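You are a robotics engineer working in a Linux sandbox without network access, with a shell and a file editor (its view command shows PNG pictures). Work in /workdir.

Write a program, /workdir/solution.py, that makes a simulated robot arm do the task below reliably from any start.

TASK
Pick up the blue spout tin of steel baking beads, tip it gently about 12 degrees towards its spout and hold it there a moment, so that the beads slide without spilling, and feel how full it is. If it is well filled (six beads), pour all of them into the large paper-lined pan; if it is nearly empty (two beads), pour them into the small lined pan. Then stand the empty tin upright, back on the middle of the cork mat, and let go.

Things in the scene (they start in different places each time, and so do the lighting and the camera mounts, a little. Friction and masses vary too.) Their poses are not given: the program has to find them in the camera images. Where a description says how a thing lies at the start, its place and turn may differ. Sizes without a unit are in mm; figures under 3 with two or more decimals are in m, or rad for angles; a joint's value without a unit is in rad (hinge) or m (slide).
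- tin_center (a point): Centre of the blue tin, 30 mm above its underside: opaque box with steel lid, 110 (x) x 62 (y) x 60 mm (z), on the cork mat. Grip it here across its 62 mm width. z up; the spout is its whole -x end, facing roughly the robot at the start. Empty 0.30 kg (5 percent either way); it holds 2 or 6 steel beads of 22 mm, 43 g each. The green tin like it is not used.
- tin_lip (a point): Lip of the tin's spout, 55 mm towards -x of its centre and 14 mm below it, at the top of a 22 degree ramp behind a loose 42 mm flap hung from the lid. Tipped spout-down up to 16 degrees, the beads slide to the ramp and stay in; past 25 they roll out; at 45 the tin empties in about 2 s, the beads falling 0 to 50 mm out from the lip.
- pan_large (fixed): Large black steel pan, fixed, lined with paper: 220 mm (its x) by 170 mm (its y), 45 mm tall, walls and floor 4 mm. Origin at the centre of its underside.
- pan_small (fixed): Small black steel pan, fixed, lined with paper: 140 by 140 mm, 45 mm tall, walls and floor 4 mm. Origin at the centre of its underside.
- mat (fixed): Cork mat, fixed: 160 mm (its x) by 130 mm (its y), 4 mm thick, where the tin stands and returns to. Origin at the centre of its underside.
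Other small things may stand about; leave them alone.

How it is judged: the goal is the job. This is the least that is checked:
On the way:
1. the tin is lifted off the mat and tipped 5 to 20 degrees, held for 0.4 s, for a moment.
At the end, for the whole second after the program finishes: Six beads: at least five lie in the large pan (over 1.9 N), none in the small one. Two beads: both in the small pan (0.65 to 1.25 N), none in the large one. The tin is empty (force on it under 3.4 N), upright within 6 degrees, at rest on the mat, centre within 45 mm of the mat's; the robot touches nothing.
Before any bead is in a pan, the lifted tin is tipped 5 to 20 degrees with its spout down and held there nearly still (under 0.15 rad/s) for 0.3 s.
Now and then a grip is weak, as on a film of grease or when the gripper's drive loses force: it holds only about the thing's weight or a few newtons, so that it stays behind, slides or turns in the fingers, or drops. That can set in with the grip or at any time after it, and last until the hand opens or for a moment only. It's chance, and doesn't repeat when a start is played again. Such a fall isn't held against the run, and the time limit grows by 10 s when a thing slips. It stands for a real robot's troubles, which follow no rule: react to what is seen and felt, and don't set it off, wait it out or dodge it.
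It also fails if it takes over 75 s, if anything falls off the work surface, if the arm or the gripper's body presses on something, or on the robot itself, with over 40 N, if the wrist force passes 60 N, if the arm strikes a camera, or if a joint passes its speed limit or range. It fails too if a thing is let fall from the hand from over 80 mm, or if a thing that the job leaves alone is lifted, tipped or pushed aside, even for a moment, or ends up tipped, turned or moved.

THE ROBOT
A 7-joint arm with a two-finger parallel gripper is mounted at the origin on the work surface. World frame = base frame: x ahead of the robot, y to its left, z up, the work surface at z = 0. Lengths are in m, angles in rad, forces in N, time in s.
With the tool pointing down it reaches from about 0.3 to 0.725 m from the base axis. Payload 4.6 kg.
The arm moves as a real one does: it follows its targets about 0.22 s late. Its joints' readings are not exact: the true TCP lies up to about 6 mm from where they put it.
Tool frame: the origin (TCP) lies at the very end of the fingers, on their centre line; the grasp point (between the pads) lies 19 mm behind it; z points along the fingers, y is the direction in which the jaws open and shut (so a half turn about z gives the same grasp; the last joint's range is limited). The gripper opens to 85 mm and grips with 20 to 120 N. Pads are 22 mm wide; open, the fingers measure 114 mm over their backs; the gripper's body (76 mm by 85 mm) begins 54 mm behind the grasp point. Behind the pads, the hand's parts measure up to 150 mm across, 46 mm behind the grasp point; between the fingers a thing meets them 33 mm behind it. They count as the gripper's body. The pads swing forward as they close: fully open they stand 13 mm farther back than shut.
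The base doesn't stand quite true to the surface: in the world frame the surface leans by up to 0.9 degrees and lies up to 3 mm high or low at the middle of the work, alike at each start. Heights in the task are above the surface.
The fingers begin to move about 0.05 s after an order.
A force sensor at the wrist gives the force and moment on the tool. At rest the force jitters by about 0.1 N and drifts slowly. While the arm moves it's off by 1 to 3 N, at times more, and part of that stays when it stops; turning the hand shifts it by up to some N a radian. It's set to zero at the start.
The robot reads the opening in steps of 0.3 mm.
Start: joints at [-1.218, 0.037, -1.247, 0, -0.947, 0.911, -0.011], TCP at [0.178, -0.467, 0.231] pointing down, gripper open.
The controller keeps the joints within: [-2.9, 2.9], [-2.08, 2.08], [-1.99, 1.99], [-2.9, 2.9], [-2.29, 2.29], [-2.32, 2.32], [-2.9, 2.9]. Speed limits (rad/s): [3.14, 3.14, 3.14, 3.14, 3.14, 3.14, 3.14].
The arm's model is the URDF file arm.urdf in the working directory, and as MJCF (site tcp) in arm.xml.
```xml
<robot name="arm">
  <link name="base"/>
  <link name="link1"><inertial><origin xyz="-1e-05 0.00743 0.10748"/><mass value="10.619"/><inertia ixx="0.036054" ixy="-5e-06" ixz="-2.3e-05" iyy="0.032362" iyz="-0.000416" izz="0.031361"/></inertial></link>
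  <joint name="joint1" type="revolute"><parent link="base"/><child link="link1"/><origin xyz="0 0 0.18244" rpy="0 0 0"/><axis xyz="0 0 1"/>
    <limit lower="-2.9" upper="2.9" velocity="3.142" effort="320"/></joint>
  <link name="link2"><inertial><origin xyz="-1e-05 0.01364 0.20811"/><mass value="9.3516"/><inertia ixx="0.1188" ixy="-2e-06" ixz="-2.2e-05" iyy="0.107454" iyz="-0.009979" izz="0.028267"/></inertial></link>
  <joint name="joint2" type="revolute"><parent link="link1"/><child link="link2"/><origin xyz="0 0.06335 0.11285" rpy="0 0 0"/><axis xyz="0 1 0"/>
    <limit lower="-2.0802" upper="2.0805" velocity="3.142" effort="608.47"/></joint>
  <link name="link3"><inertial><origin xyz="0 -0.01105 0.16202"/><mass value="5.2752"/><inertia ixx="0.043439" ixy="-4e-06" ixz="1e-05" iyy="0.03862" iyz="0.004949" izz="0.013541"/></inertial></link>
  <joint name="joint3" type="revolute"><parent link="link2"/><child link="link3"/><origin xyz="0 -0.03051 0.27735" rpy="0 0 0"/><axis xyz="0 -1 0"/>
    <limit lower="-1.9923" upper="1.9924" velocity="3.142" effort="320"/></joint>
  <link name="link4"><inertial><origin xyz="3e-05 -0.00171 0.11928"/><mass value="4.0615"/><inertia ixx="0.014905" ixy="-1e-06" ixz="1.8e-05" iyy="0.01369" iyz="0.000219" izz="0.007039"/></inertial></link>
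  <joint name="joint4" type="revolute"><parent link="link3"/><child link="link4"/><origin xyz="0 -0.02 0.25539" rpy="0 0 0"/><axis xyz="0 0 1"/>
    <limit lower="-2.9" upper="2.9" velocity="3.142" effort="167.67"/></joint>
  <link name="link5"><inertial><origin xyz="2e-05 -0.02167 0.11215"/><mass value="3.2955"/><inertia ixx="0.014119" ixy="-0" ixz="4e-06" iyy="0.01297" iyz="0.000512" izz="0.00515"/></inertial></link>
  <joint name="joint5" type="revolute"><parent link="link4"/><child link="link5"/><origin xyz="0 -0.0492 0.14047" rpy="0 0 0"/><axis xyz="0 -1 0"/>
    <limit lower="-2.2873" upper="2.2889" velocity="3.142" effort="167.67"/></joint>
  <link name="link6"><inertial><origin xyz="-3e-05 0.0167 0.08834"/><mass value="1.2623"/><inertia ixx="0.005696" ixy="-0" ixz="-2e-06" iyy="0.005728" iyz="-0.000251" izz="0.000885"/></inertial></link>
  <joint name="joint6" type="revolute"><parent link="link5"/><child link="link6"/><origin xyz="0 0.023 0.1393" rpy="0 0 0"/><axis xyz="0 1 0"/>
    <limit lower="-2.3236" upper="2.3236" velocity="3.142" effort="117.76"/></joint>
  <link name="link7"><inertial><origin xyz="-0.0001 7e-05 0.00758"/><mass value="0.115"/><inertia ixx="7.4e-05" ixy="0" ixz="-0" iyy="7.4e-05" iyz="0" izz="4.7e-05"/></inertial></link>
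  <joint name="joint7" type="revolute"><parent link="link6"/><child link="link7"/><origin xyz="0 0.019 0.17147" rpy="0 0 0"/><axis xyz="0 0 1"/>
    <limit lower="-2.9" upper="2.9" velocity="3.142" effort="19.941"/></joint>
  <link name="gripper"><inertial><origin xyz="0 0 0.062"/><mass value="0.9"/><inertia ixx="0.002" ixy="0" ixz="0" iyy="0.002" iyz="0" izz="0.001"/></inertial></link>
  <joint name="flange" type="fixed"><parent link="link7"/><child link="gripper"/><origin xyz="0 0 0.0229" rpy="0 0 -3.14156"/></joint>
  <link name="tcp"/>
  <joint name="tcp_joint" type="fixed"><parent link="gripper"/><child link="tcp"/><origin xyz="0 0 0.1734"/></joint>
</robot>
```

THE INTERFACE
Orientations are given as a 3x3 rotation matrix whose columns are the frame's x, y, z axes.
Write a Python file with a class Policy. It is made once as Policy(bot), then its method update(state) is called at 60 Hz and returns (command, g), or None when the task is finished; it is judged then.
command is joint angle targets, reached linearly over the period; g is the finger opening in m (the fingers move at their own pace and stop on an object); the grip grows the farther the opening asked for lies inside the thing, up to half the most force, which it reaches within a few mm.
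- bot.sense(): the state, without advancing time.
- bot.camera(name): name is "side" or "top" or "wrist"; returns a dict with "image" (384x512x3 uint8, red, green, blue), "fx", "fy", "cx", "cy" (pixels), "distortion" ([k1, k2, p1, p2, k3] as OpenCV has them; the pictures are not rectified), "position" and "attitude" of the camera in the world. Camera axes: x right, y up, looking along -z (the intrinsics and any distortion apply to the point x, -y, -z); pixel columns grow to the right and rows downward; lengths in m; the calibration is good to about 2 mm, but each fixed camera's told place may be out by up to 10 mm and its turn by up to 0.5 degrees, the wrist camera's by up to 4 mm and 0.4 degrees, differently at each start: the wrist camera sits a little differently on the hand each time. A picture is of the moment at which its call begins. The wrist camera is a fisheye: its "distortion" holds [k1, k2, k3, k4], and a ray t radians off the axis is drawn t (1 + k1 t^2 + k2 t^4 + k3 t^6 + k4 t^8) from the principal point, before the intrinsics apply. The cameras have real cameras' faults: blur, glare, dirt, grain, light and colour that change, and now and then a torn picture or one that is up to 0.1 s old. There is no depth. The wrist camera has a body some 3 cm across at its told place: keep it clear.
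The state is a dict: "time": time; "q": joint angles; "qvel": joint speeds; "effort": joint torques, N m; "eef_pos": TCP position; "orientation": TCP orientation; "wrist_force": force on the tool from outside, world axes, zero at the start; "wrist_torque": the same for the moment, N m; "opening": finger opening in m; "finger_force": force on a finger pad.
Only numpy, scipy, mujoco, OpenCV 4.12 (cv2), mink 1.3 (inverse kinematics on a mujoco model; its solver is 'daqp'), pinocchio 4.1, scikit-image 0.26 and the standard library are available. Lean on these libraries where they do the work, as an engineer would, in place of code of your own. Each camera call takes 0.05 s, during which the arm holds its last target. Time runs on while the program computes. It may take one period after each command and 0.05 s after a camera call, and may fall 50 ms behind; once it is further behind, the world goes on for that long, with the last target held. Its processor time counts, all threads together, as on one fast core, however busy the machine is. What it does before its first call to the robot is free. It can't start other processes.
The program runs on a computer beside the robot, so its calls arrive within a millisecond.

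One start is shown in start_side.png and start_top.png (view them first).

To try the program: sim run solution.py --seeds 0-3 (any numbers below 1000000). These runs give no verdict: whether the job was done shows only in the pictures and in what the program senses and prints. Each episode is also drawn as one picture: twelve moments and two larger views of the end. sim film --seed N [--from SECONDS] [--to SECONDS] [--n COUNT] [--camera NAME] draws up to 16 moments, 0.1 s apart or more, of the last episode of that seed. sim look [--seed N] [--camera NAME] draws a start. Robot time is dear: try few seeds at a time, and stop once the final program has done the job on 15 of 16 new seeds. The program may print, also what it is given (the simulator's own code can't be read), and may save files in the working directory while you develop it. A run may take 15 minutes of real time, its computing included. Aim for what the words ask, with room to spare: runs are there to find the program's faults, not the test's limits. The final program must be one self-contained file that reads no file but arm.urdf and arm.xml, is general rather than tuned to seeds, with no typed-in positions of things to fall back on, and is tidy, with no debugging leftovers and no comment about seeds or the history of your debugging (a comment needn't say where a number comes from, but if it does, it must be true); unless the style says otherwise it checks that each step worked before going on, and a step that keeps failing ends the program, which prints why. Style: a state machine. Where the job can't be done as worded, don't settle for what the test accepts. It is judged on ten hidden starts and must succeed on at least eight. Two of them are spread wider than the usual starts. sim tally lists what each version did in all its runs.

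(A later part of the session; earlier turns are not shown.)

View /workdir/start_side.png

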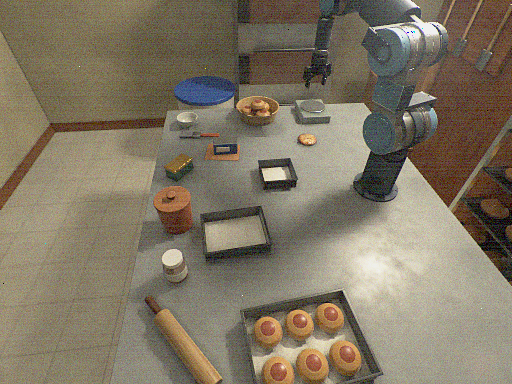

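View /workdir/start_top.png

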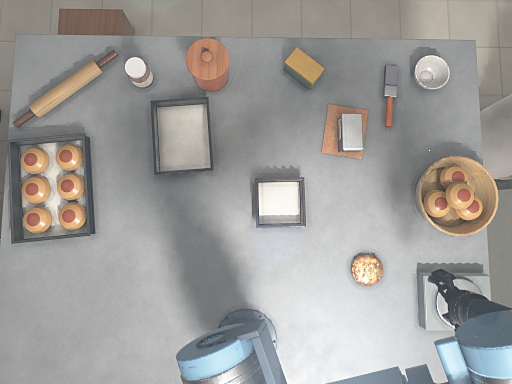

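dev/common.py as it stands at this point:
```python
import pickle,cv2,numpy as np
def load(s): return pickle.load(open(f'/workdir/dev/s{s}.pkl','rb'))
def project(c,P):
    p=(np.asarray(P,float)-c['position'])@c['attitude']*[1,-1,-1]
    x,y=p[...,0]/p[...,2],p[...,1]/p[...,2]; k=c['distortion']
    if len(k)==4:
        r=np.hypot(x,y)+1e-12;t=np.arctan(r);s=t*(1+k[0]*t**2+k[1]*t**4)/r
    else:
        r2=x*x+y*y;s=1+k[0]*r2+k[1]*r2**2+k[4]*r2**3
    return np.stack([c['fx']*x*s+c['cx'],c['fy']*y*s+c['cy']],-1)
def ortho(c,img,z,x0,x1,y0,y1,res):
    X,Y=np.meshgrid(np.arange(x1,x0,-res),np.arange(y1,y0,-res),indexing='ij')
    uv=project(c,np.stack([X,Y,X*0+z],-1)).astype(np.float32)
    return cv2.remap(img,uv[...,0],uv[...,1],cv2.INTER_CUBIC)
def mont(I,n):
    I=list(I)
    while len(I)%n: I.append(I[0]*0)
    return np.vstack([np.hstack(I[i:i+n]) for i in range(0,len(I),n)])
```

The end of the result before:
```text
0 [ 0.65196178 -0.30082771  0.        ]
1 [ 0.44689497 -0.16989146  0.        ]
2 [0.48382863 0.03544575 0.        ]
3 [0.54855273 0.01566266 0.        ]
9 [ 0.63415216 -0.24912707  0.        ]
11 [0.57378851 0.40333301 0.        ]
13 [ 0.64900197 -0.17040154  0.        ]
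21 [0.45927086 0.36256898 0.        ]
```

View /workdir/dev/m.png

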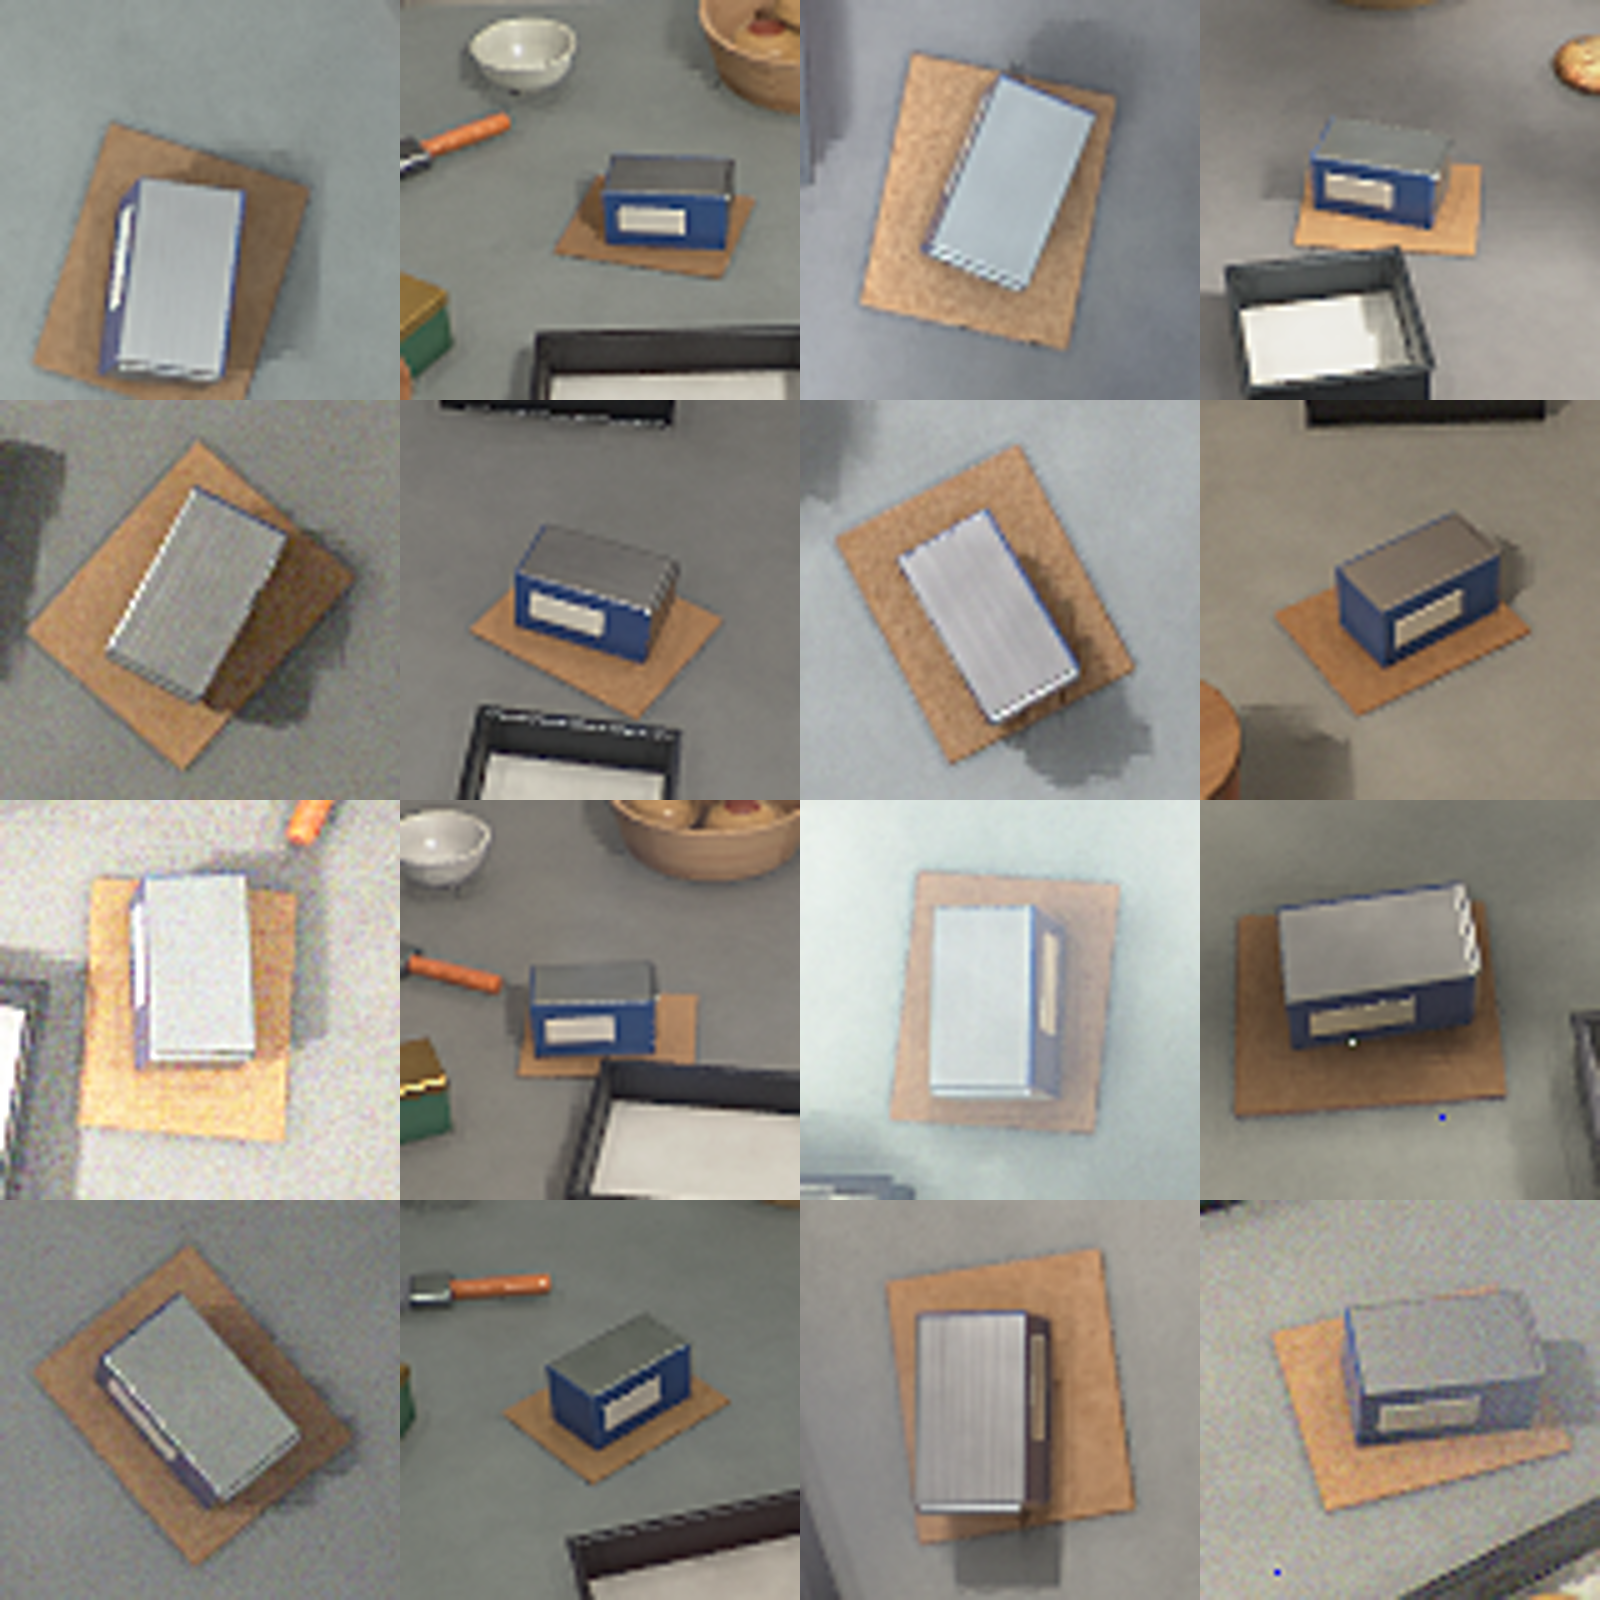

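```bash
cd /workdir/dev; cat > p_head.py <<'E'
import os
from dataclasses import dataclass

import cv2
import mink
import mujoco
import numpy as np
from scipy.optimize import least_squares
from scipy.spatial.transform import Rotation

cv2.setNumThreads(1)

DT = 1 / 60
UP = np.array([0.0, 0.0, 1.0])
TIN = np.array([0.110, 0.062, 0.060])
MAT = np.array([0.160, 0.130, 0.004])
PANS = {"large": np.array([0.220, 0.170, 0.045]), "small": np.array([0.140, 0.140, 0.045])}


def turn(axis, angle):
    return Rotation.from_euler(axis, angle).as_matrix()


def wrap(angle, period=2 * np.pi):
    return (angle + period / 2) % period - period / 2


class View:
    """A calibrated picture; the median of several frames drops grain and torn frames."""

    def __init__(self, frames):
        last = frames[-1]
        images = [f["image"] for f in frames]
        self.image = np.sort(images, axis=0)[(len(images) - 1) // 2:len(images) // 2 + 1].mean(0, dtype=np.float32)
        self.position = np.array(last["position"])
        self.axes = np.array(last["attitude"]) * [1, -1, -1]
        self.matrix = np.array([[last["fx"], 0, last["cx"]], [0, last["fy"], last["cy"]], [0, 0, 1]])
        self.distortion = np.array(last["distortion"], float)

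    def project(self, points):
        local = ((points - self.position) @ self.axes).reshape(-1, 1, 3)
        lens = cv2.fisheye if len(self.distortion) == 4 else cv2
        pixels = lens.projectPoints(local, np.zeros(3), np.zeros(3), self.matrix, self.distortion)[0]
        return pixels.reshape(*points.shape[:-1], 2)

    def plan(self, corner, shape, step):
        """The picture laid onto the level plane through `corner`: rows along x, columns along y."""
        to_camera = self.axes.T @ np.column_stack([[0, step, 0], [step, 0, 0], corner - self.position])
        lens = cv2.fisheye if len(self.distortion) == 4 else cv2
        maps = lens.initUndistortRectifyMap(self.matrix, self.distortion, np.linalg.inv(to_camera), np.eye(3),
                                            (shape[1], shape[0]), cv2.CV_32FC1)
        return cv2.remap(self.image, *maps, cv2.INTER_LINEAR, borderMode=cv2.BORDER_REPLICATE)
E
cat > p_coarse.py <<'E'

def patch_mean(feature, step, yaw, x_range, y_range):
    """At every pixel, the mean of `feature` over a rectangle given in a frame there turned by yaw."""
    (x0, x1), (y0, y1) = x_range, y_range
    corners = np.array([[x0, y0], [x1, y0], [x1, y1], [x0, y1]]) @ turn("z", yaw)[:2, :2].T / step
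    half = int(np.abs(corners).max()) + 2
    kernel = np.zeros((2 * half + 1,) * 2, np.uint8)
    cv2.fillConvexPoly(kernel, np.int32((corners[:, ::-1] + half) * 16), 255, cv2.LINE_AA, 4)
    return cv2.filter2D(feature, -1, np.float32(kernel / kernel.sum()), borderType=cv2.BORDER_CONSTANT)


def side_means(feature, step, yaw, size, inner, outer):
    a, b = size[:2] / 2
    bands = [((s * (a + inner), s * (a + outer)), (-b, b)) for s in (1, -1)]
    bands += [((-a, a), (s * (b + inner), s * (b + outer))) for s in (1, -1)]
    return np.array([patch_mean(feature, step, yaw, *band) for band in bands])

STEP=0.004
def search(score, corner, step, yaws):
    scores = np.array([score(yaw) for yaw in yaws])
    k, i, j = np.unravel_index(scores.argmax(), scores.shape)
    m=scores.max(0).copy(); m[max(i-10,0):i+10,max(j-10,0):j+10]=-9
    return corner + [i * step, j * step, 0], yaws[k], scores[k, i, j], m.max()

def find_pan(view, size):
    corner=np.array([0.2,-0.64,size[2]/2])
    grey = view.plan(corner,(176,320),STEP).mean(2)+5
    closed = cv2.morphologyEx(grey, cv2.MORPH_CLOSE, np.ones((9,9)))
    wall = np.minimum(1-grey/closed,0.4)/0.4
    a,b=size[:2]/2-0.025
    def score(yaw):
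        s=side_means(wall,STEP,yaw,size,-0.003,-0.001)
        return (s.min(0)+s.mean(0))/2-patch_mean(wall,STEP,yaw,(-a,a),(-b,b))
    return search(score,corner,STEP,np.radians(np.arange(-90,90,5) if size[0]!=size[1] else np.arange(-45,45,5)))

def corkness(img):
    return (img[...,0]-img[...,2])/(img.sum(-1)+30)
def find_mat(view):
    corner=np.array([0.2,-0.64,MAT[2]])
    c=corkness(cv2.GaussianBlur(view.plan(corner,(176,320),STEP),(0,0),0.7))
    c=np.clip((c-np.median(c))/0.08,0,1)
    def score(yaw):
        s=side_means(c,STEP,yaw,MAT-0.016,-0.004,0.003)-side_means(c,STEP,yaw,MAT,0.006,0.012)
        return (s.min(0)+3*s.mean(0))/4-0.5*patch_mean(c,STEP,yaw,(-.02,.02),(-.02,.02))
    return search(score,corner,STEP,np.radians(np.arange(-90,90,5)))
E
cat > t1.py <<'E'
from common import *
import time
exec(open('p_head.py').read());exec(open('p_coarse.py').read())
np.set_printoptions(precision=3,suppress=True)
I=[]
for s in range(24):
    d=load(s);t=time.process_time();v=View(d['top'][:3]);im=v.image.astype(np.uint8).copy()
    out=''
    for size,r in ((PANS['large'],find_pan(v,PANS['large'])),(PANS['small'],find_pan(v,PANS['small'])),(MAT,find_mat(v))):
        p,y,sc,s2=r
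        C=np.array([[1,1,0],[1,-1,0],[-1,-1,0],[-1,1,0]])*size/2@turn('z',y).T+p
        cv2.polylines(im,[np.int32(v.project(C)*16)],True,(255,0,0),1,cv2.LINE_AA,4)
        out+=f'{p[:2]} r{np.hypot(*p[:2]):.2f} {np.degrees(y):4.0f} {sc:.2f}/{s2:.2f} | '
    print(s,out,round(time.process_time()-t,2));I.append(im[50:250,80:440,::-1])
cv2.imwrite('m.png',mont(I,4))
E
python t1.py
```

View /workdir/dev/m.png

```text
0 [0.6   0.004] r0.60    0 0.53/0.19 | [0.456 0.384] r0.60  -45 0.85/0.34 | [ 0.604 -0.288] r0.67  -20 0.95/0.20 |  1.88
1 [0.564 0.208] r0.60   -5 0.43/0.22 | [0.52  0.016] r0.52    0 0.29/0.25 | [ 0.448 -0.168] r0.48  -15 0.81/0.27 |  1.9
2 [ 0.468 -0.316] r0.56  -15 0.76/0.22 | [0.528 0.24 ] r0.58  -15 0.67/0.32 | [0.484 0.04 ] r0.49  -40 0.91/0.31 |  1.89
3 [ 0.5  -0.32] r0.59    0 0.72/0.24 | [0.444 0.348] r0.56    5 0.72/0.29 | [0.544 0.024] r0.54   30 0.86/0.23 |  1.91
4 [ 0.468 -0.304] r0.56  -20 0.61/0.27 | [0.444 0.316] r0.54   -5 0.71/0.28 | [0.532 0.024] r0.53    5 0.83/0.23 |  1.88
5 [ 0.564 -0.016] r0.56  -15 0.50/0.21 | [ 0.44  -0.284] r0.52  -20 0.63/0.28 | [0.436 0.288] r0.52  -10 0.52/0.19 |  1.84
6 [ 0.632 -0.028] r0.63   -5 0.72/0.24 | [ 0.536 -0.376] r0.65   10 0.79/0.27 | [0.476 0.34 ] r0.58   40 0.62/0.21 |  1.83
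7 [0.448 0.084] r0.46    5 0.55/0.31 | [0.58  0.328] r0.67   10 0.76/0.28 | [ 0.64  -0.252] r0.69  -20 0.82/0.25 |  1.76
8 [ 0.416 -0.28 ] r0.50   20 0.85/0.21 | [ 0.492 -0.064] r0.50  -15 0.70/0.30 | [0.508 0.272] r0.58   15 0.84/0.20 |  1.76
9 [ 0.544 -0.048] r0.55  -10 0.75/0.24 | [0.488 0.232] r0.54   15 0.67/0.30 | [ 0.628 -0.244] r0.67   -5 0.66/0.51 |  1.76
10 [0.452 0.22 ] r0.50   15 0.89/0.31 | [ 0.5   -0.276] r0.57    0 0.63/0.32 | [ 0.552 -0.032] r0.55   -5 0.94/0.22 |  1.86
11 [ 0.448 -0.324] r0.55   -5 0.52/0.23 | [ 0.464 -0.096] r0.47  -30 0.68/0.23 | [0.572 0.404] r0.70   -5 0.71/0.34 |  1.77
12 [0.624 0.128] r0.64   -5 0.55/0.32 | [0.428 0.38 ] r0.57  -15 0.81/0.29 | [ 0.552 -0.228] r0.60    5 0.93/0.21 |  1.78
13 [0.556 0.096] r0.56   15 0.49/0.21 | [0.472 0.3  ] r0.56    0 0.36/0.21 | [ 0.648 -0.168] r0.67   40 0.89/0.35 |  1.8
14 [0.584 0.36 ] r0.69   25 0.72/0.28 | [ 0.5   -0.012] r0.50  -20 0.76/0.31 | [ 0.504 -0.264] r0.57  -25 0.96/0.28 |  1.83
15 [ 0.644 -0.136] r0.66   15 0.81/0.32 | [0.504 0.072] r0.51  -15 0.81/0.31 | [0.416 0.264] r0.49   25 0.71/0.22 |  1.77
16 [0.404 0.136] r0.43    5 0.58/0.23 | [0.428 0.328] r0.54   20 0.66/0.28 | [ 0.544 -0.392] r0.67   10 0.87/0.28 |  1.87
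17 [ 0.544 -0.336] r0.64  -15 0.85/0.27 | [ 0.556 -0.124] r0.57  -20 0.81/0.32 | [0.44  0.168] r0.47   -5 0.73/0.37 |  1.83
18 [ 0.456 -0.364] r0.58  -10 0.63/0.24 | [ 0.564 -0.128] r0.58  -30 0.71/0.30 | [0.636 0.292] r0.70  -15 0.58/0.21 |  1.82
19 [0.5  0.38] r0.63   15 0.61/0.29 | [0.504 0.068] r0.51   30 0.77/0.29 | [ 0.488 -0.244] r0.55  -20 0.84/0.20 |  1.78
20 [ 0.564 -0.348] r0.66   20 0.65/0.22 | [ 0.484 -0.016] r0.48   10 0.68/0.30 | [0.5  0.28] r0.57    0 0.87/0.27 |  1.74
21 [0.612 0.116] r0.62   15 0.67/0.22 | [ 0.64  -0.224] r0.68    0 0.79/0.28 | [0.46  0.364] r0.59   10 0.64/0.20 |  1.82
22 [0.712 0.488] r0.86  -50 0.34/0.34 | [ 0.484 -0.2  ] r0.52    5 0.50/0.36 | [0.404 0.368] r0.55   -5 0.87/0.24 |  1.67
23 [ 0.58 -0.38] r0.69  -35 0.63/0.27 | [0.484 0.184] r0.52    5 0.61/0.31 | [ 0.592 -0.012] r0.59    0 0.86/0.23 |  1.84
```

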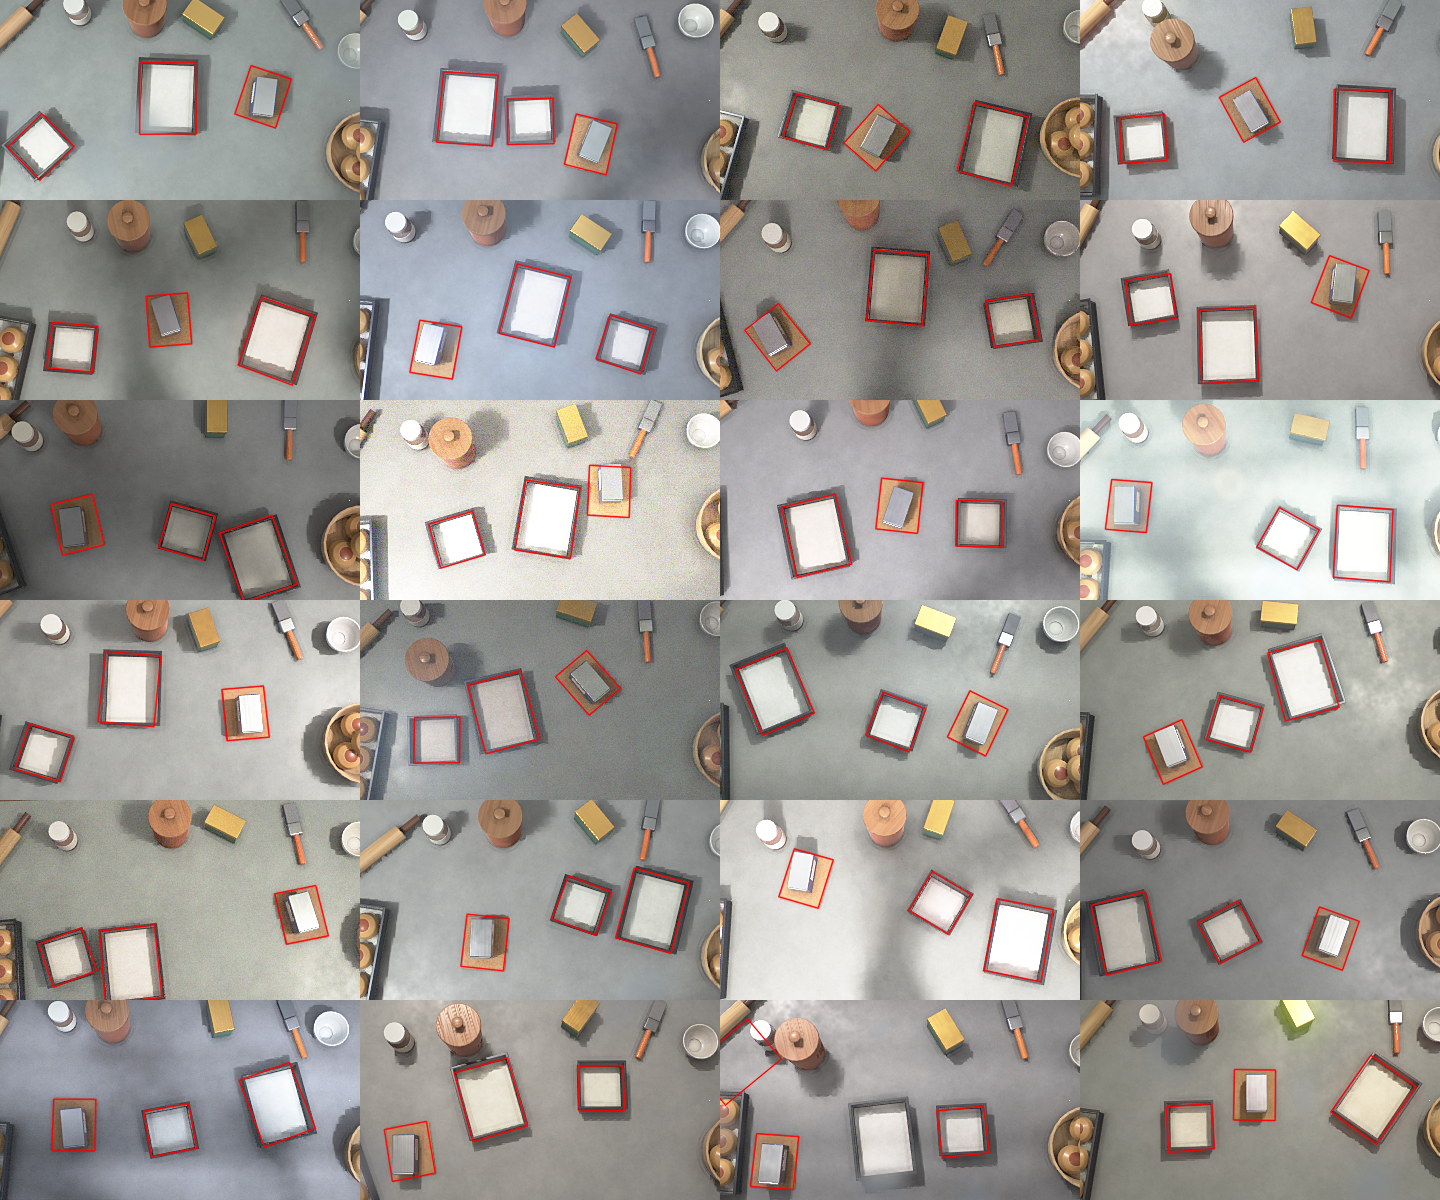

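```bash
cd /workdir/dev; cat > p_arm.py <<'E'

GRASP_DEPTH = 0.019

@dataclass
class Pose:
    position: np.ndarray
    rotation: np.ndarray

    def __matmul__(self, other):
        return Pose(self.position + self.rotation @ other.position, self.rotation @ other.rotation)

    def inverse(self):
        return Pose(-self.rotation.T @ self.position, self.rotation.T)

    def place(self, points):
        return np.asarray(points) @ self.rotation.T + self.position

    def raised(self, height):
        return Pose(self.position + height * UP, self.rotation)

    def towards(self, goal, share):
        swing = Rotation.from_matrix(goal.rotation @ self.rotation.T).as_rotvec()
        return Pose(self.position + share * (goal.position - self.position),
                    Rotation.from_rotvec(share * swing).as_matrix() @ self.rotation)

DOWN = np.diag([1.0, -1.0, -1.0])

class Arm:
    POSTURE = np.array([0, 0.2, -1.25, 0, -0.85, 0.85, 0])
    def __init__(self):
        self.model = mujoco.MjModel.from_xml_path("/workdir/arm.xml")
        self.configuration = mink.Configuration(self.model)
        self.reach = mink.FrameTask("tcp", "site", position_cost=1.0, orientation_cost=0.3)
        self.posture = mink.PostureTask(self.model, cost=2e-3 * np.array([0, 1, 1.5, 1, 1, 1, 0.3]), gain=0.3)
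        self.posture.set_target(self.POSTURE)
        self.limits = [mink.ConfigurationLimit(self.model, min_distance_from_limits=0.08)]

    def solve(self, q, pose, steps):
        self.configuration.update(q)
        self.reach.set_target(mink.SE3.from_rotation_and_translation(mink.SO3.from_matrix(pose.rotation), pose.position))
        for _ in range(steps):
            step = mink.solve_ik(self.configuration, [self.reach, self.posture], 1.0, "daqp", damping=1e-6, limits=self.limits)
            self.configuration.integrate_inplace(step, min(1.0, 0.3 / (np.abs(step).max() + 1e-9)))
        error = self.reach.compute_error(self.configuration)
        return self.configuration.q, np.linalg.norm(error[:3]) + 0.3 * np.linalg.norm(error[3:])
E
cat > t2.py <<'E'
import time
exec(open('p_head.py').read());exec(open('p_arm.py').read())
np.set_printoptions(precision=2,suppress=True,linewidth=200)
A=Arm()
for r in (0.36,0.45,0.55,0.65,0.73):
    for z in (0.015,0.12,0.2):
        q,e=A.solve(A.POSTURE,Pose(np.array([r,0,z]),DOWN),40);print('down',r,z,q,round(e,4))
    for yaw in (-120,-90,-60,-30,0,30,60,90,120):
        q=A.POSTURE;em=0
        for tilt in range(0,56,5):
            R=turn('z',np.radians(yaw))@turn('y',-np.radians(tilt))
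            lip=np.array([r,0,0.055+0.03*(1-tilt/55)])+turn('z',np.radians(yaw))@[.025,0,0]
            c=lip-R@[-.055,0,-.014]
            t=time.process_time();q,e=A.solve(q,Pose(c-R@[0,0,.019],R@DOWN),20);em=max(e,em)
        print(r,yaw,q,round(em,4))
print((time.process_time()-t)/20)
E
python t2.py
```

```text
down 0.36 0.015 [-0.02 -0.22 -1.91 -0.   -1.25  0.21 -0.02] 0.0
down 0.36 0.12 [-0.02 -0.33 -1.76 -0.   -1.28  0.43 -0.02] 0.0
down 0.36 0.2 [-0.02 -0.35 -1.6  -0.   -1.28  0.61 -0.02] 0.0
0.36 -120 [ 0.51  0.43 -1.44 -0.5  -1.11  0.98  2.55] 0.0
0.36 -90 [ 0.76  0.2  -1.76 -0.67 -1.23  0.65  2.36] 0.0
0.36 -60 [ 0.99  0.24 -1.91 -0.82 -1.98 -0.41  2.3 ] 0.0001
0.36 -30 [ 0.96  0.25 -1.91 -0.92 -2.21 -0.9   1.99] 0.102
0.36 0 [ 0.06 -0.18 -1.91 -0.1  -2.21 -1.56  0.12] 0.1474
0.36 30 [-1.02  0.22 -1.91  0.9  -2.21 -0.84 -2.  ] 0.0983
0.36 60 [-1.04  0.2  -1.91  0.8  -1.94 -0.32 -2.3 ] 0.0001
0.36 90 [-0.79  0.19 -1.75  0.66 -1.25  0.67 -2.37] 0.0
0.36 120 [-0.53  0.43 -1.44  0.49 -1.12  1.   -2.56] 0.0
down 0.45 0.015 [-0.01  0.02 -1.7  -0.   -1.03  0.39 -0.01] 0.0
down 0.45 0.12 [-0.01 -0.07 -1.56 -0.   -1.08  0.57 -0.01] 0.0
down 0.45 0.2 [-0.01 -0.1  -1.42 -0.   -1.08  0.74 -0.01] 0.0
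0.45 -120 [ 0.44  0.63 -1.2  -0.57 -0.91  1.18  2.45] 0.0
0.45 -90 [ 0.64  0.38 -1.56 -0.75 -1.07  0.76  2.26] 0.0
0.45 -60 [ 0.82  0.13 -1.91 -0.9  -1.37  0.15  2.12] 0.0
0.45 -30 [ 0.77  0.33 -1.91 -1.1  -2.21 -1.15  1.99] 0.0483
0.45 0 [-0.04  0.05 -1.91  0.11 -2.21 -1.98 -0.14] 0.0685
0.45 30 [-0.83  0.3  -1.91  1.07 -2.21 -1.09 -1.99] 0.0437
0.45 60 [-0.86  0.1  -1.91  0.88 -1.36  0.22 -2.11] 0.0
0.45 90 [-0.67  0.37 -1.55  0.74 -1.08  0.78 -2.26] 0.0
0.45 120 [-0.46  0.62 -1.19  0.56 -0.92  1.2  -2.46] 0.0
down 0.55 0.015 [-0.01  0.3  -1.43  0.   -0.82  0.59 -0.01] 0.0
down 0.55 0.12 [-0.01  0.21 -1.31 -0.   -0.85  0.77 -0.01] 0.0
down 0.55 0.2 [-0.01  0.18 -1.18 -0.   -0.84  0.94 -0.01] 0.0
0.55 -120 [ 0.36  0.89 -0.88 -0.65 -0.64  1.47  2.34] 0.0
0.55 -90 [ 0.53  0.59 -1.29 -0.81 -0.86  0.92  2.14] 0.0
0.55 -60 [ 0.64  0.25 -1.76 -0.97 -0.99  0.42  2.  ] 0.0
0.55 -30 [ 0.66  0.34 -1.91 -1.25 -1.89 -0.97  2.02] 0.0002
0.55 0 [ 0.03  0.03 -1.91 -0.11 -1.71 -1.48  0.13] 0.0001
0.55 30 [-0.72  0.27 -1.91  1.18 -1.82 -0.83 -1.96] 0.0001
0.55 60 [-0.67  0.23 -1.75  0.95 -1.    0.45 -1.99] 0.0
0.55 90 [-0.55  0.59 -1.28  0.8  -0.87  0.95 -2.15] 0.0
0.55 120 [-0.38  0.88 -0.87  0.64 -0.65  1.48 -2.35] 0.0
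down 0.65 0.015 [-0.01  0.59 -1.11  0.   -0.6   0.84 -0.01] 0.0
down 0.65 0.12 [-0.01  0.51 -1.    0.   -0.6   1.03 -0.01] 0.0
down 0.65 0.2 [-0.01  0.49 -0.88  0.   -0.56  1.21 -0.01] 0.0
0.65 -120 [ 0.28  1.31 -0.33 -0.74 -0.2   1.94  2.17] 0.0001
0.65 -90 [ 0.43  0.85 -0.97 -0.86 -0.61  1.15  2.03] 0.0
0.65 -60 [ 0.51  0.48 -1.49 -1.   -0.8   0.53  1.89] 0.0
0.65 -30 [ 0.47  0.15 -1.91 -1.17 -0.91 -0.07  1.72] 0.0
0.65 0 [-0.08 -0.   -1.91  0.24 -0.98 -0.7  -0.28] 0.0001
0.65 30 [-0.5   0.12 -1.91  1.14 -0.87  0.01 -1.7 ] 0.0
0.65 60 [-0.54  0.47 -1.47  0.99 -0.81  0.57 -1.89] 0.0
0.65 90 [-0.45  0.84 -0.96  0.86 -0.62  1.17 -2.03] 0.0
0.65 120 [-0.3   1.31 -0.31  0.74 -0.23  1.95 -2.17] 0.0001
down 0.73 0.015 [-0.01  0.86 -0.79  0.   -0.39  1.11 -0.01] 0.0
down 0.73 0.12 [-0.01  0.81 -0.66  0.   -0.36  1.31 -0.01] 0.0
down 0.73 0.2 [-0.01  0.84 -0.5   0.   -0.28  1.53 -0.01] 0.0001
0.73 -120 [ 0.25  1.71  0.26 -0.84 -0.05  2.14  1.99] 0.0692
0.73 -90 [ 0.36  1.13 -0.6  -0.9  -0.34  1.42  1.91] 0.0001
0.73 -60 [ 0.42  0.68 -1.23 -1.01 -0.64  0.67  1.8 ] 0.0001
0.73 -30 [ 0.35  0.33 -1.7  -1.15 -0.65  0.11  1.62] 0.0062
0.73 0 [-0.02  0.13 -1.83  0.09 -0.5  -0.28 -0.1 ] 0.0164
0.73 30 [-0.39  0.32 -1.69  1.12 -0.65  0.15 -1.6 ] 0.006
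0.73 60 [-0.45  0.67 -1.21  1.   -0.64  0.69 -1.79] 0.0001
0.73 90 [-0.38  1.13 -0.58  0.9  -0.36  1.43 -1.9 ] 0.0001
0.73 120 [-0.27  1.71  0.28  0.85 -0.09  2.14 -1.99] 0.0691
7.266645000000293e-05
```

```bash
cd /workdir/dev; cat > x_base.py <<'E'
import pickle,hashlib,glob
def seed_of(pos):
    for s in range(24):
        if np.allclose(pickle.load(open(f'/workdir/dev/pos.pkl','rb'))[s],pos): return s
class Base:
    def __init__(s,bot):
        s.arm=Arm();s.bot=bot;s.log=[];s.pics={};s.tag='';s.g=0.085;s.gen=s.run();s.q=None
    def update(s,st):
        s.st=st
        if s.q is None: s.q=np.array(st['q'])
        s.log.append(dict(st,tag=s.tag))
        try: next(s.gen)
        except StopIteration:
            pickle.dump((s.log,s.pics),open(f'/workdir/dev/{s.name}{s.seed}.pkl','wb'));return None
        return s.q,s.g
    def wait(s,t,tag=''):
        s.tag=tag
        for _ in range(int(t*60)): yield
        s.tag=''
    def jmove(s,pose,T):
        q0=s.q;q1,e=s.arm.solve(q0,pose,60);n=int(T*60)
        for i in range(1,n+1):
            u=i/n;s.q=q0+(q1-q0)*u**3*(10-15*u+6*u*u);yield
        s.pose=pose
    def move(s,pose,T,about=np.zeros(3)):
        o=Pose(about,np.eye(3));p0=s.pose@o;p1=pose@o;n=int(T*60)
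        for i in range(1,n+1):
            u=i/n;s.pose=p0.towards(p1,u**3*(10-15*u+6*u*u))@o.inverse();s.q,e=s.arm.solve(s.q,s.pose,3);yield
    def snap(s,name,cam='wrist',n=3):
        s.pics[name]=[s.bot.camera(cam) for _ in range(n)];return View(s.pics[name])
def hover(p,z):
    R=turn('z',np.arctan2(p[1],p[0]));return Pose(np.array([p[0],p[1],z])-R[:,0]*0.025,R@DOWN)
E
cat > x1.py <<'E'
class Policy(Base):
    name='w'
    def run(s):
        v=s.snap('top','top');s.seed=seed_of(v.position)
        L=find_pan(v,PANS['large']);S=find_pan(v,PANS['small']);M=find_mat(v)
        for n,r,z in (('large',L,.22),('small',S,.2),('mat',M,.16)):
            yield from s.jmove(hover(r[0],z),2.0);yield from s.wait(.7,'h');s.snap(n)
        P=s.pose
        T=P@Pose(np.zeros(3),turn('y',np.radians(12)))
        for k in range(2):
            yield from s.wait(1,'level')
            yield from s.move(T,1.5);yield from s.wait(1.5,'tilt')
            yield from s.move(P,1.0);yield from s.wait(1,'level')
            yield from s.move(P.raised(-.04),1.0);yield from s.wait(1,'low')
            yield from s.move(P,1.0)
E
python -c "
from common import *
pickle.dump([load(s)['top'][0]['position'] for s in range(24)],open('pos.pkl','wb'))"
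cat p_head.py p_coarse.py p_arm.py x_base.py x1.py > probe1.py; cd ..; time sim run dev/probe1.py --seeds 0-3
```

```bash
cd /workdir/dev; python -c "import matplotlib" ; python - <<'E'
from common import *
I=[]
for s in range(4):
    log,p=pickle.load(open(f'w{s}.pkl','rb'))
    I+=[np.median([f['image'] for f in p[n]],0).astype(np.uint8)[...,::-1] for n in('large','small','mat')]
cv2.imwrite('m.png',mont(I,3))
E
```

View /workdir/dev/m.png

```text
seed 0: ran (29.7 s, 1.7 s of it while the program computed)
  peaks (forces smoothed over 0.04 s; joint_speed as a share of its limit): {'wrist_N': 1.01, 'joint_speed': 0.35}
seed 1: ran (29.67 s, 1.68 s of it while the program computed)
  peaks (forces smoothed over 0.04 s; joint_speed as a share of its limit): {'wrist_N': 1.24, 'joint_speed': 0.45}
seed 2: ran (29.68 s, 1.68 s of it while the program computed)
  peaks (forces smoothed over 0.04 s; joint_speed as a share of its limit): {'wrist_N': 0.78, 'joint_speed': 0.3}
seed 3: ran (29.71 s, 1.71 s of it while the program computed)
  peaks (forces smoothed over 0.04 s; joint_speed as a share of its limit): {'wrist_N': 0.96, 'joint_speed': 0.36}
seed 0 drawn, picture: /workdir/pics/film_28_0.png
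seed 1 drawn, picture: /workdir/pics/film_28_1.png
seed 2 drawn, picture: /workdir/pics/film_28_2.png
seed 3 drawn, picture: /workdir/pics/film_28_3.png
4 run

real	0m24.998s
user	0m0.027s
sys	0m0.000s
```

```text
Traceback (most recent call last):
  File "<string>", line 1, in <module>
    import matplotlib
ModuleNotFoundError: No module named 'matplotlib'
```

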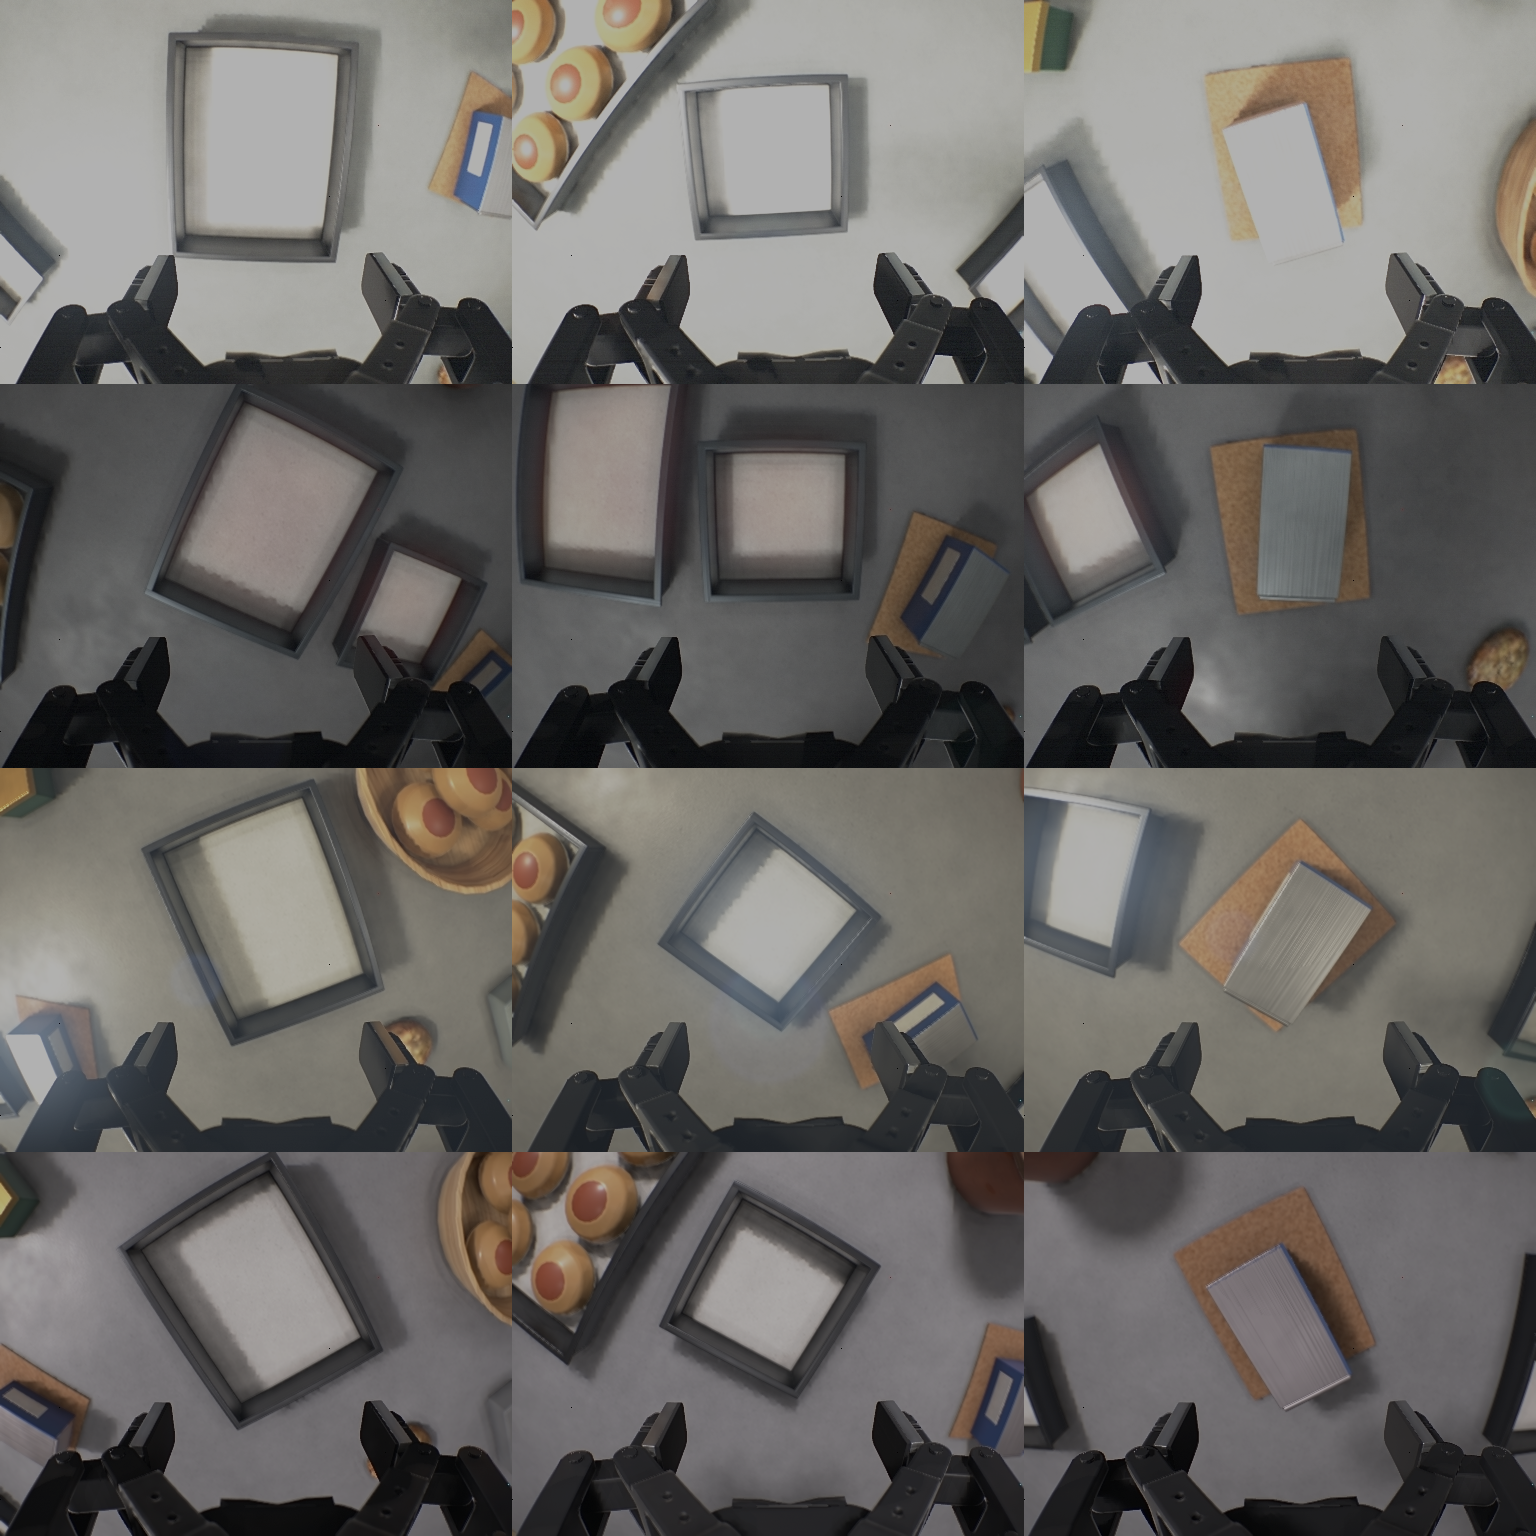

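```bash
cd /workdir/dev; cat >> common.py <<'E'
def plot(t,Y,title='',w=1500,h=230,marks=()):
    Y=np.asarray(Y,float).reshape(len(t),-1);t=np.asarray(t);im=np.full((h,w,3),255,np.uint8)
    lo,hi=np.nanmin(Y),np.nanmax(Y)+1e-9
    fx=lambda t:60+(t-t0)/(t1-t0)*(w-70);fy=lambda y:h-18-(y-lo)/(hi-lo)*(h-36);t0,t1=t[0],t[-1]
    st=10**np.floor(np.log10((hi-lo)/3));st*=(1 if (hi-lo)/st<8 else 2 if (hi-lo)/st<16 else 5)
    for y in np.arange(np.ceil(lo/st)*st,hi,st):
        cv2.line(im,(60,int(fy(y))),(w,int(fy(y))),(220,)*3);cv2.putText(im,f'{round(y,6):.4g}',(2,int(fy(y))+4),0,.4,(0,0,0))
    for x in np.arange(np.ceil(t0),t1,2 if t1-t0>12 else .5):
        cv2.line(im,(int(fx(x)),0),(int(fx(x)),h),(230,)*3);cv2.putText(im,f'{x:g}',(int(fx(x)),h-4),0,.4,(0,0,0))
    for x,n in marks: cv2.putText(im,n,(int(fx(x)),24),0,.4,(120,0,120))
    for y,c in zip(Y.T,[(0,0,255),(0,160,0),(255,0,0),(0,0,0),(200,0,200),(0,180,220),(200,200,0)]):
        cv2.polylines(im,[np.int32(np.c_[fx(t),fy(y)])],False,c)
    cv2.putText(im,title,(70,12),0,.45,(0,0,0));return im
E
python - <<'E'
from common import *
I=[]
for s in range(4):
    log,p=pickle.load(open(f'w{s}.pkl','rb'));g=lambda k:np.array([l[k] for l in log])
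    I+=[plot(g('time'),g('wrist_force'),f'{s} F'),plot(g('time'),g('wrist_torque'),'T',h=150)]
cv2.imwrite('m.png',np.vstack(I))
E
```

View /workdir/dev/m.png

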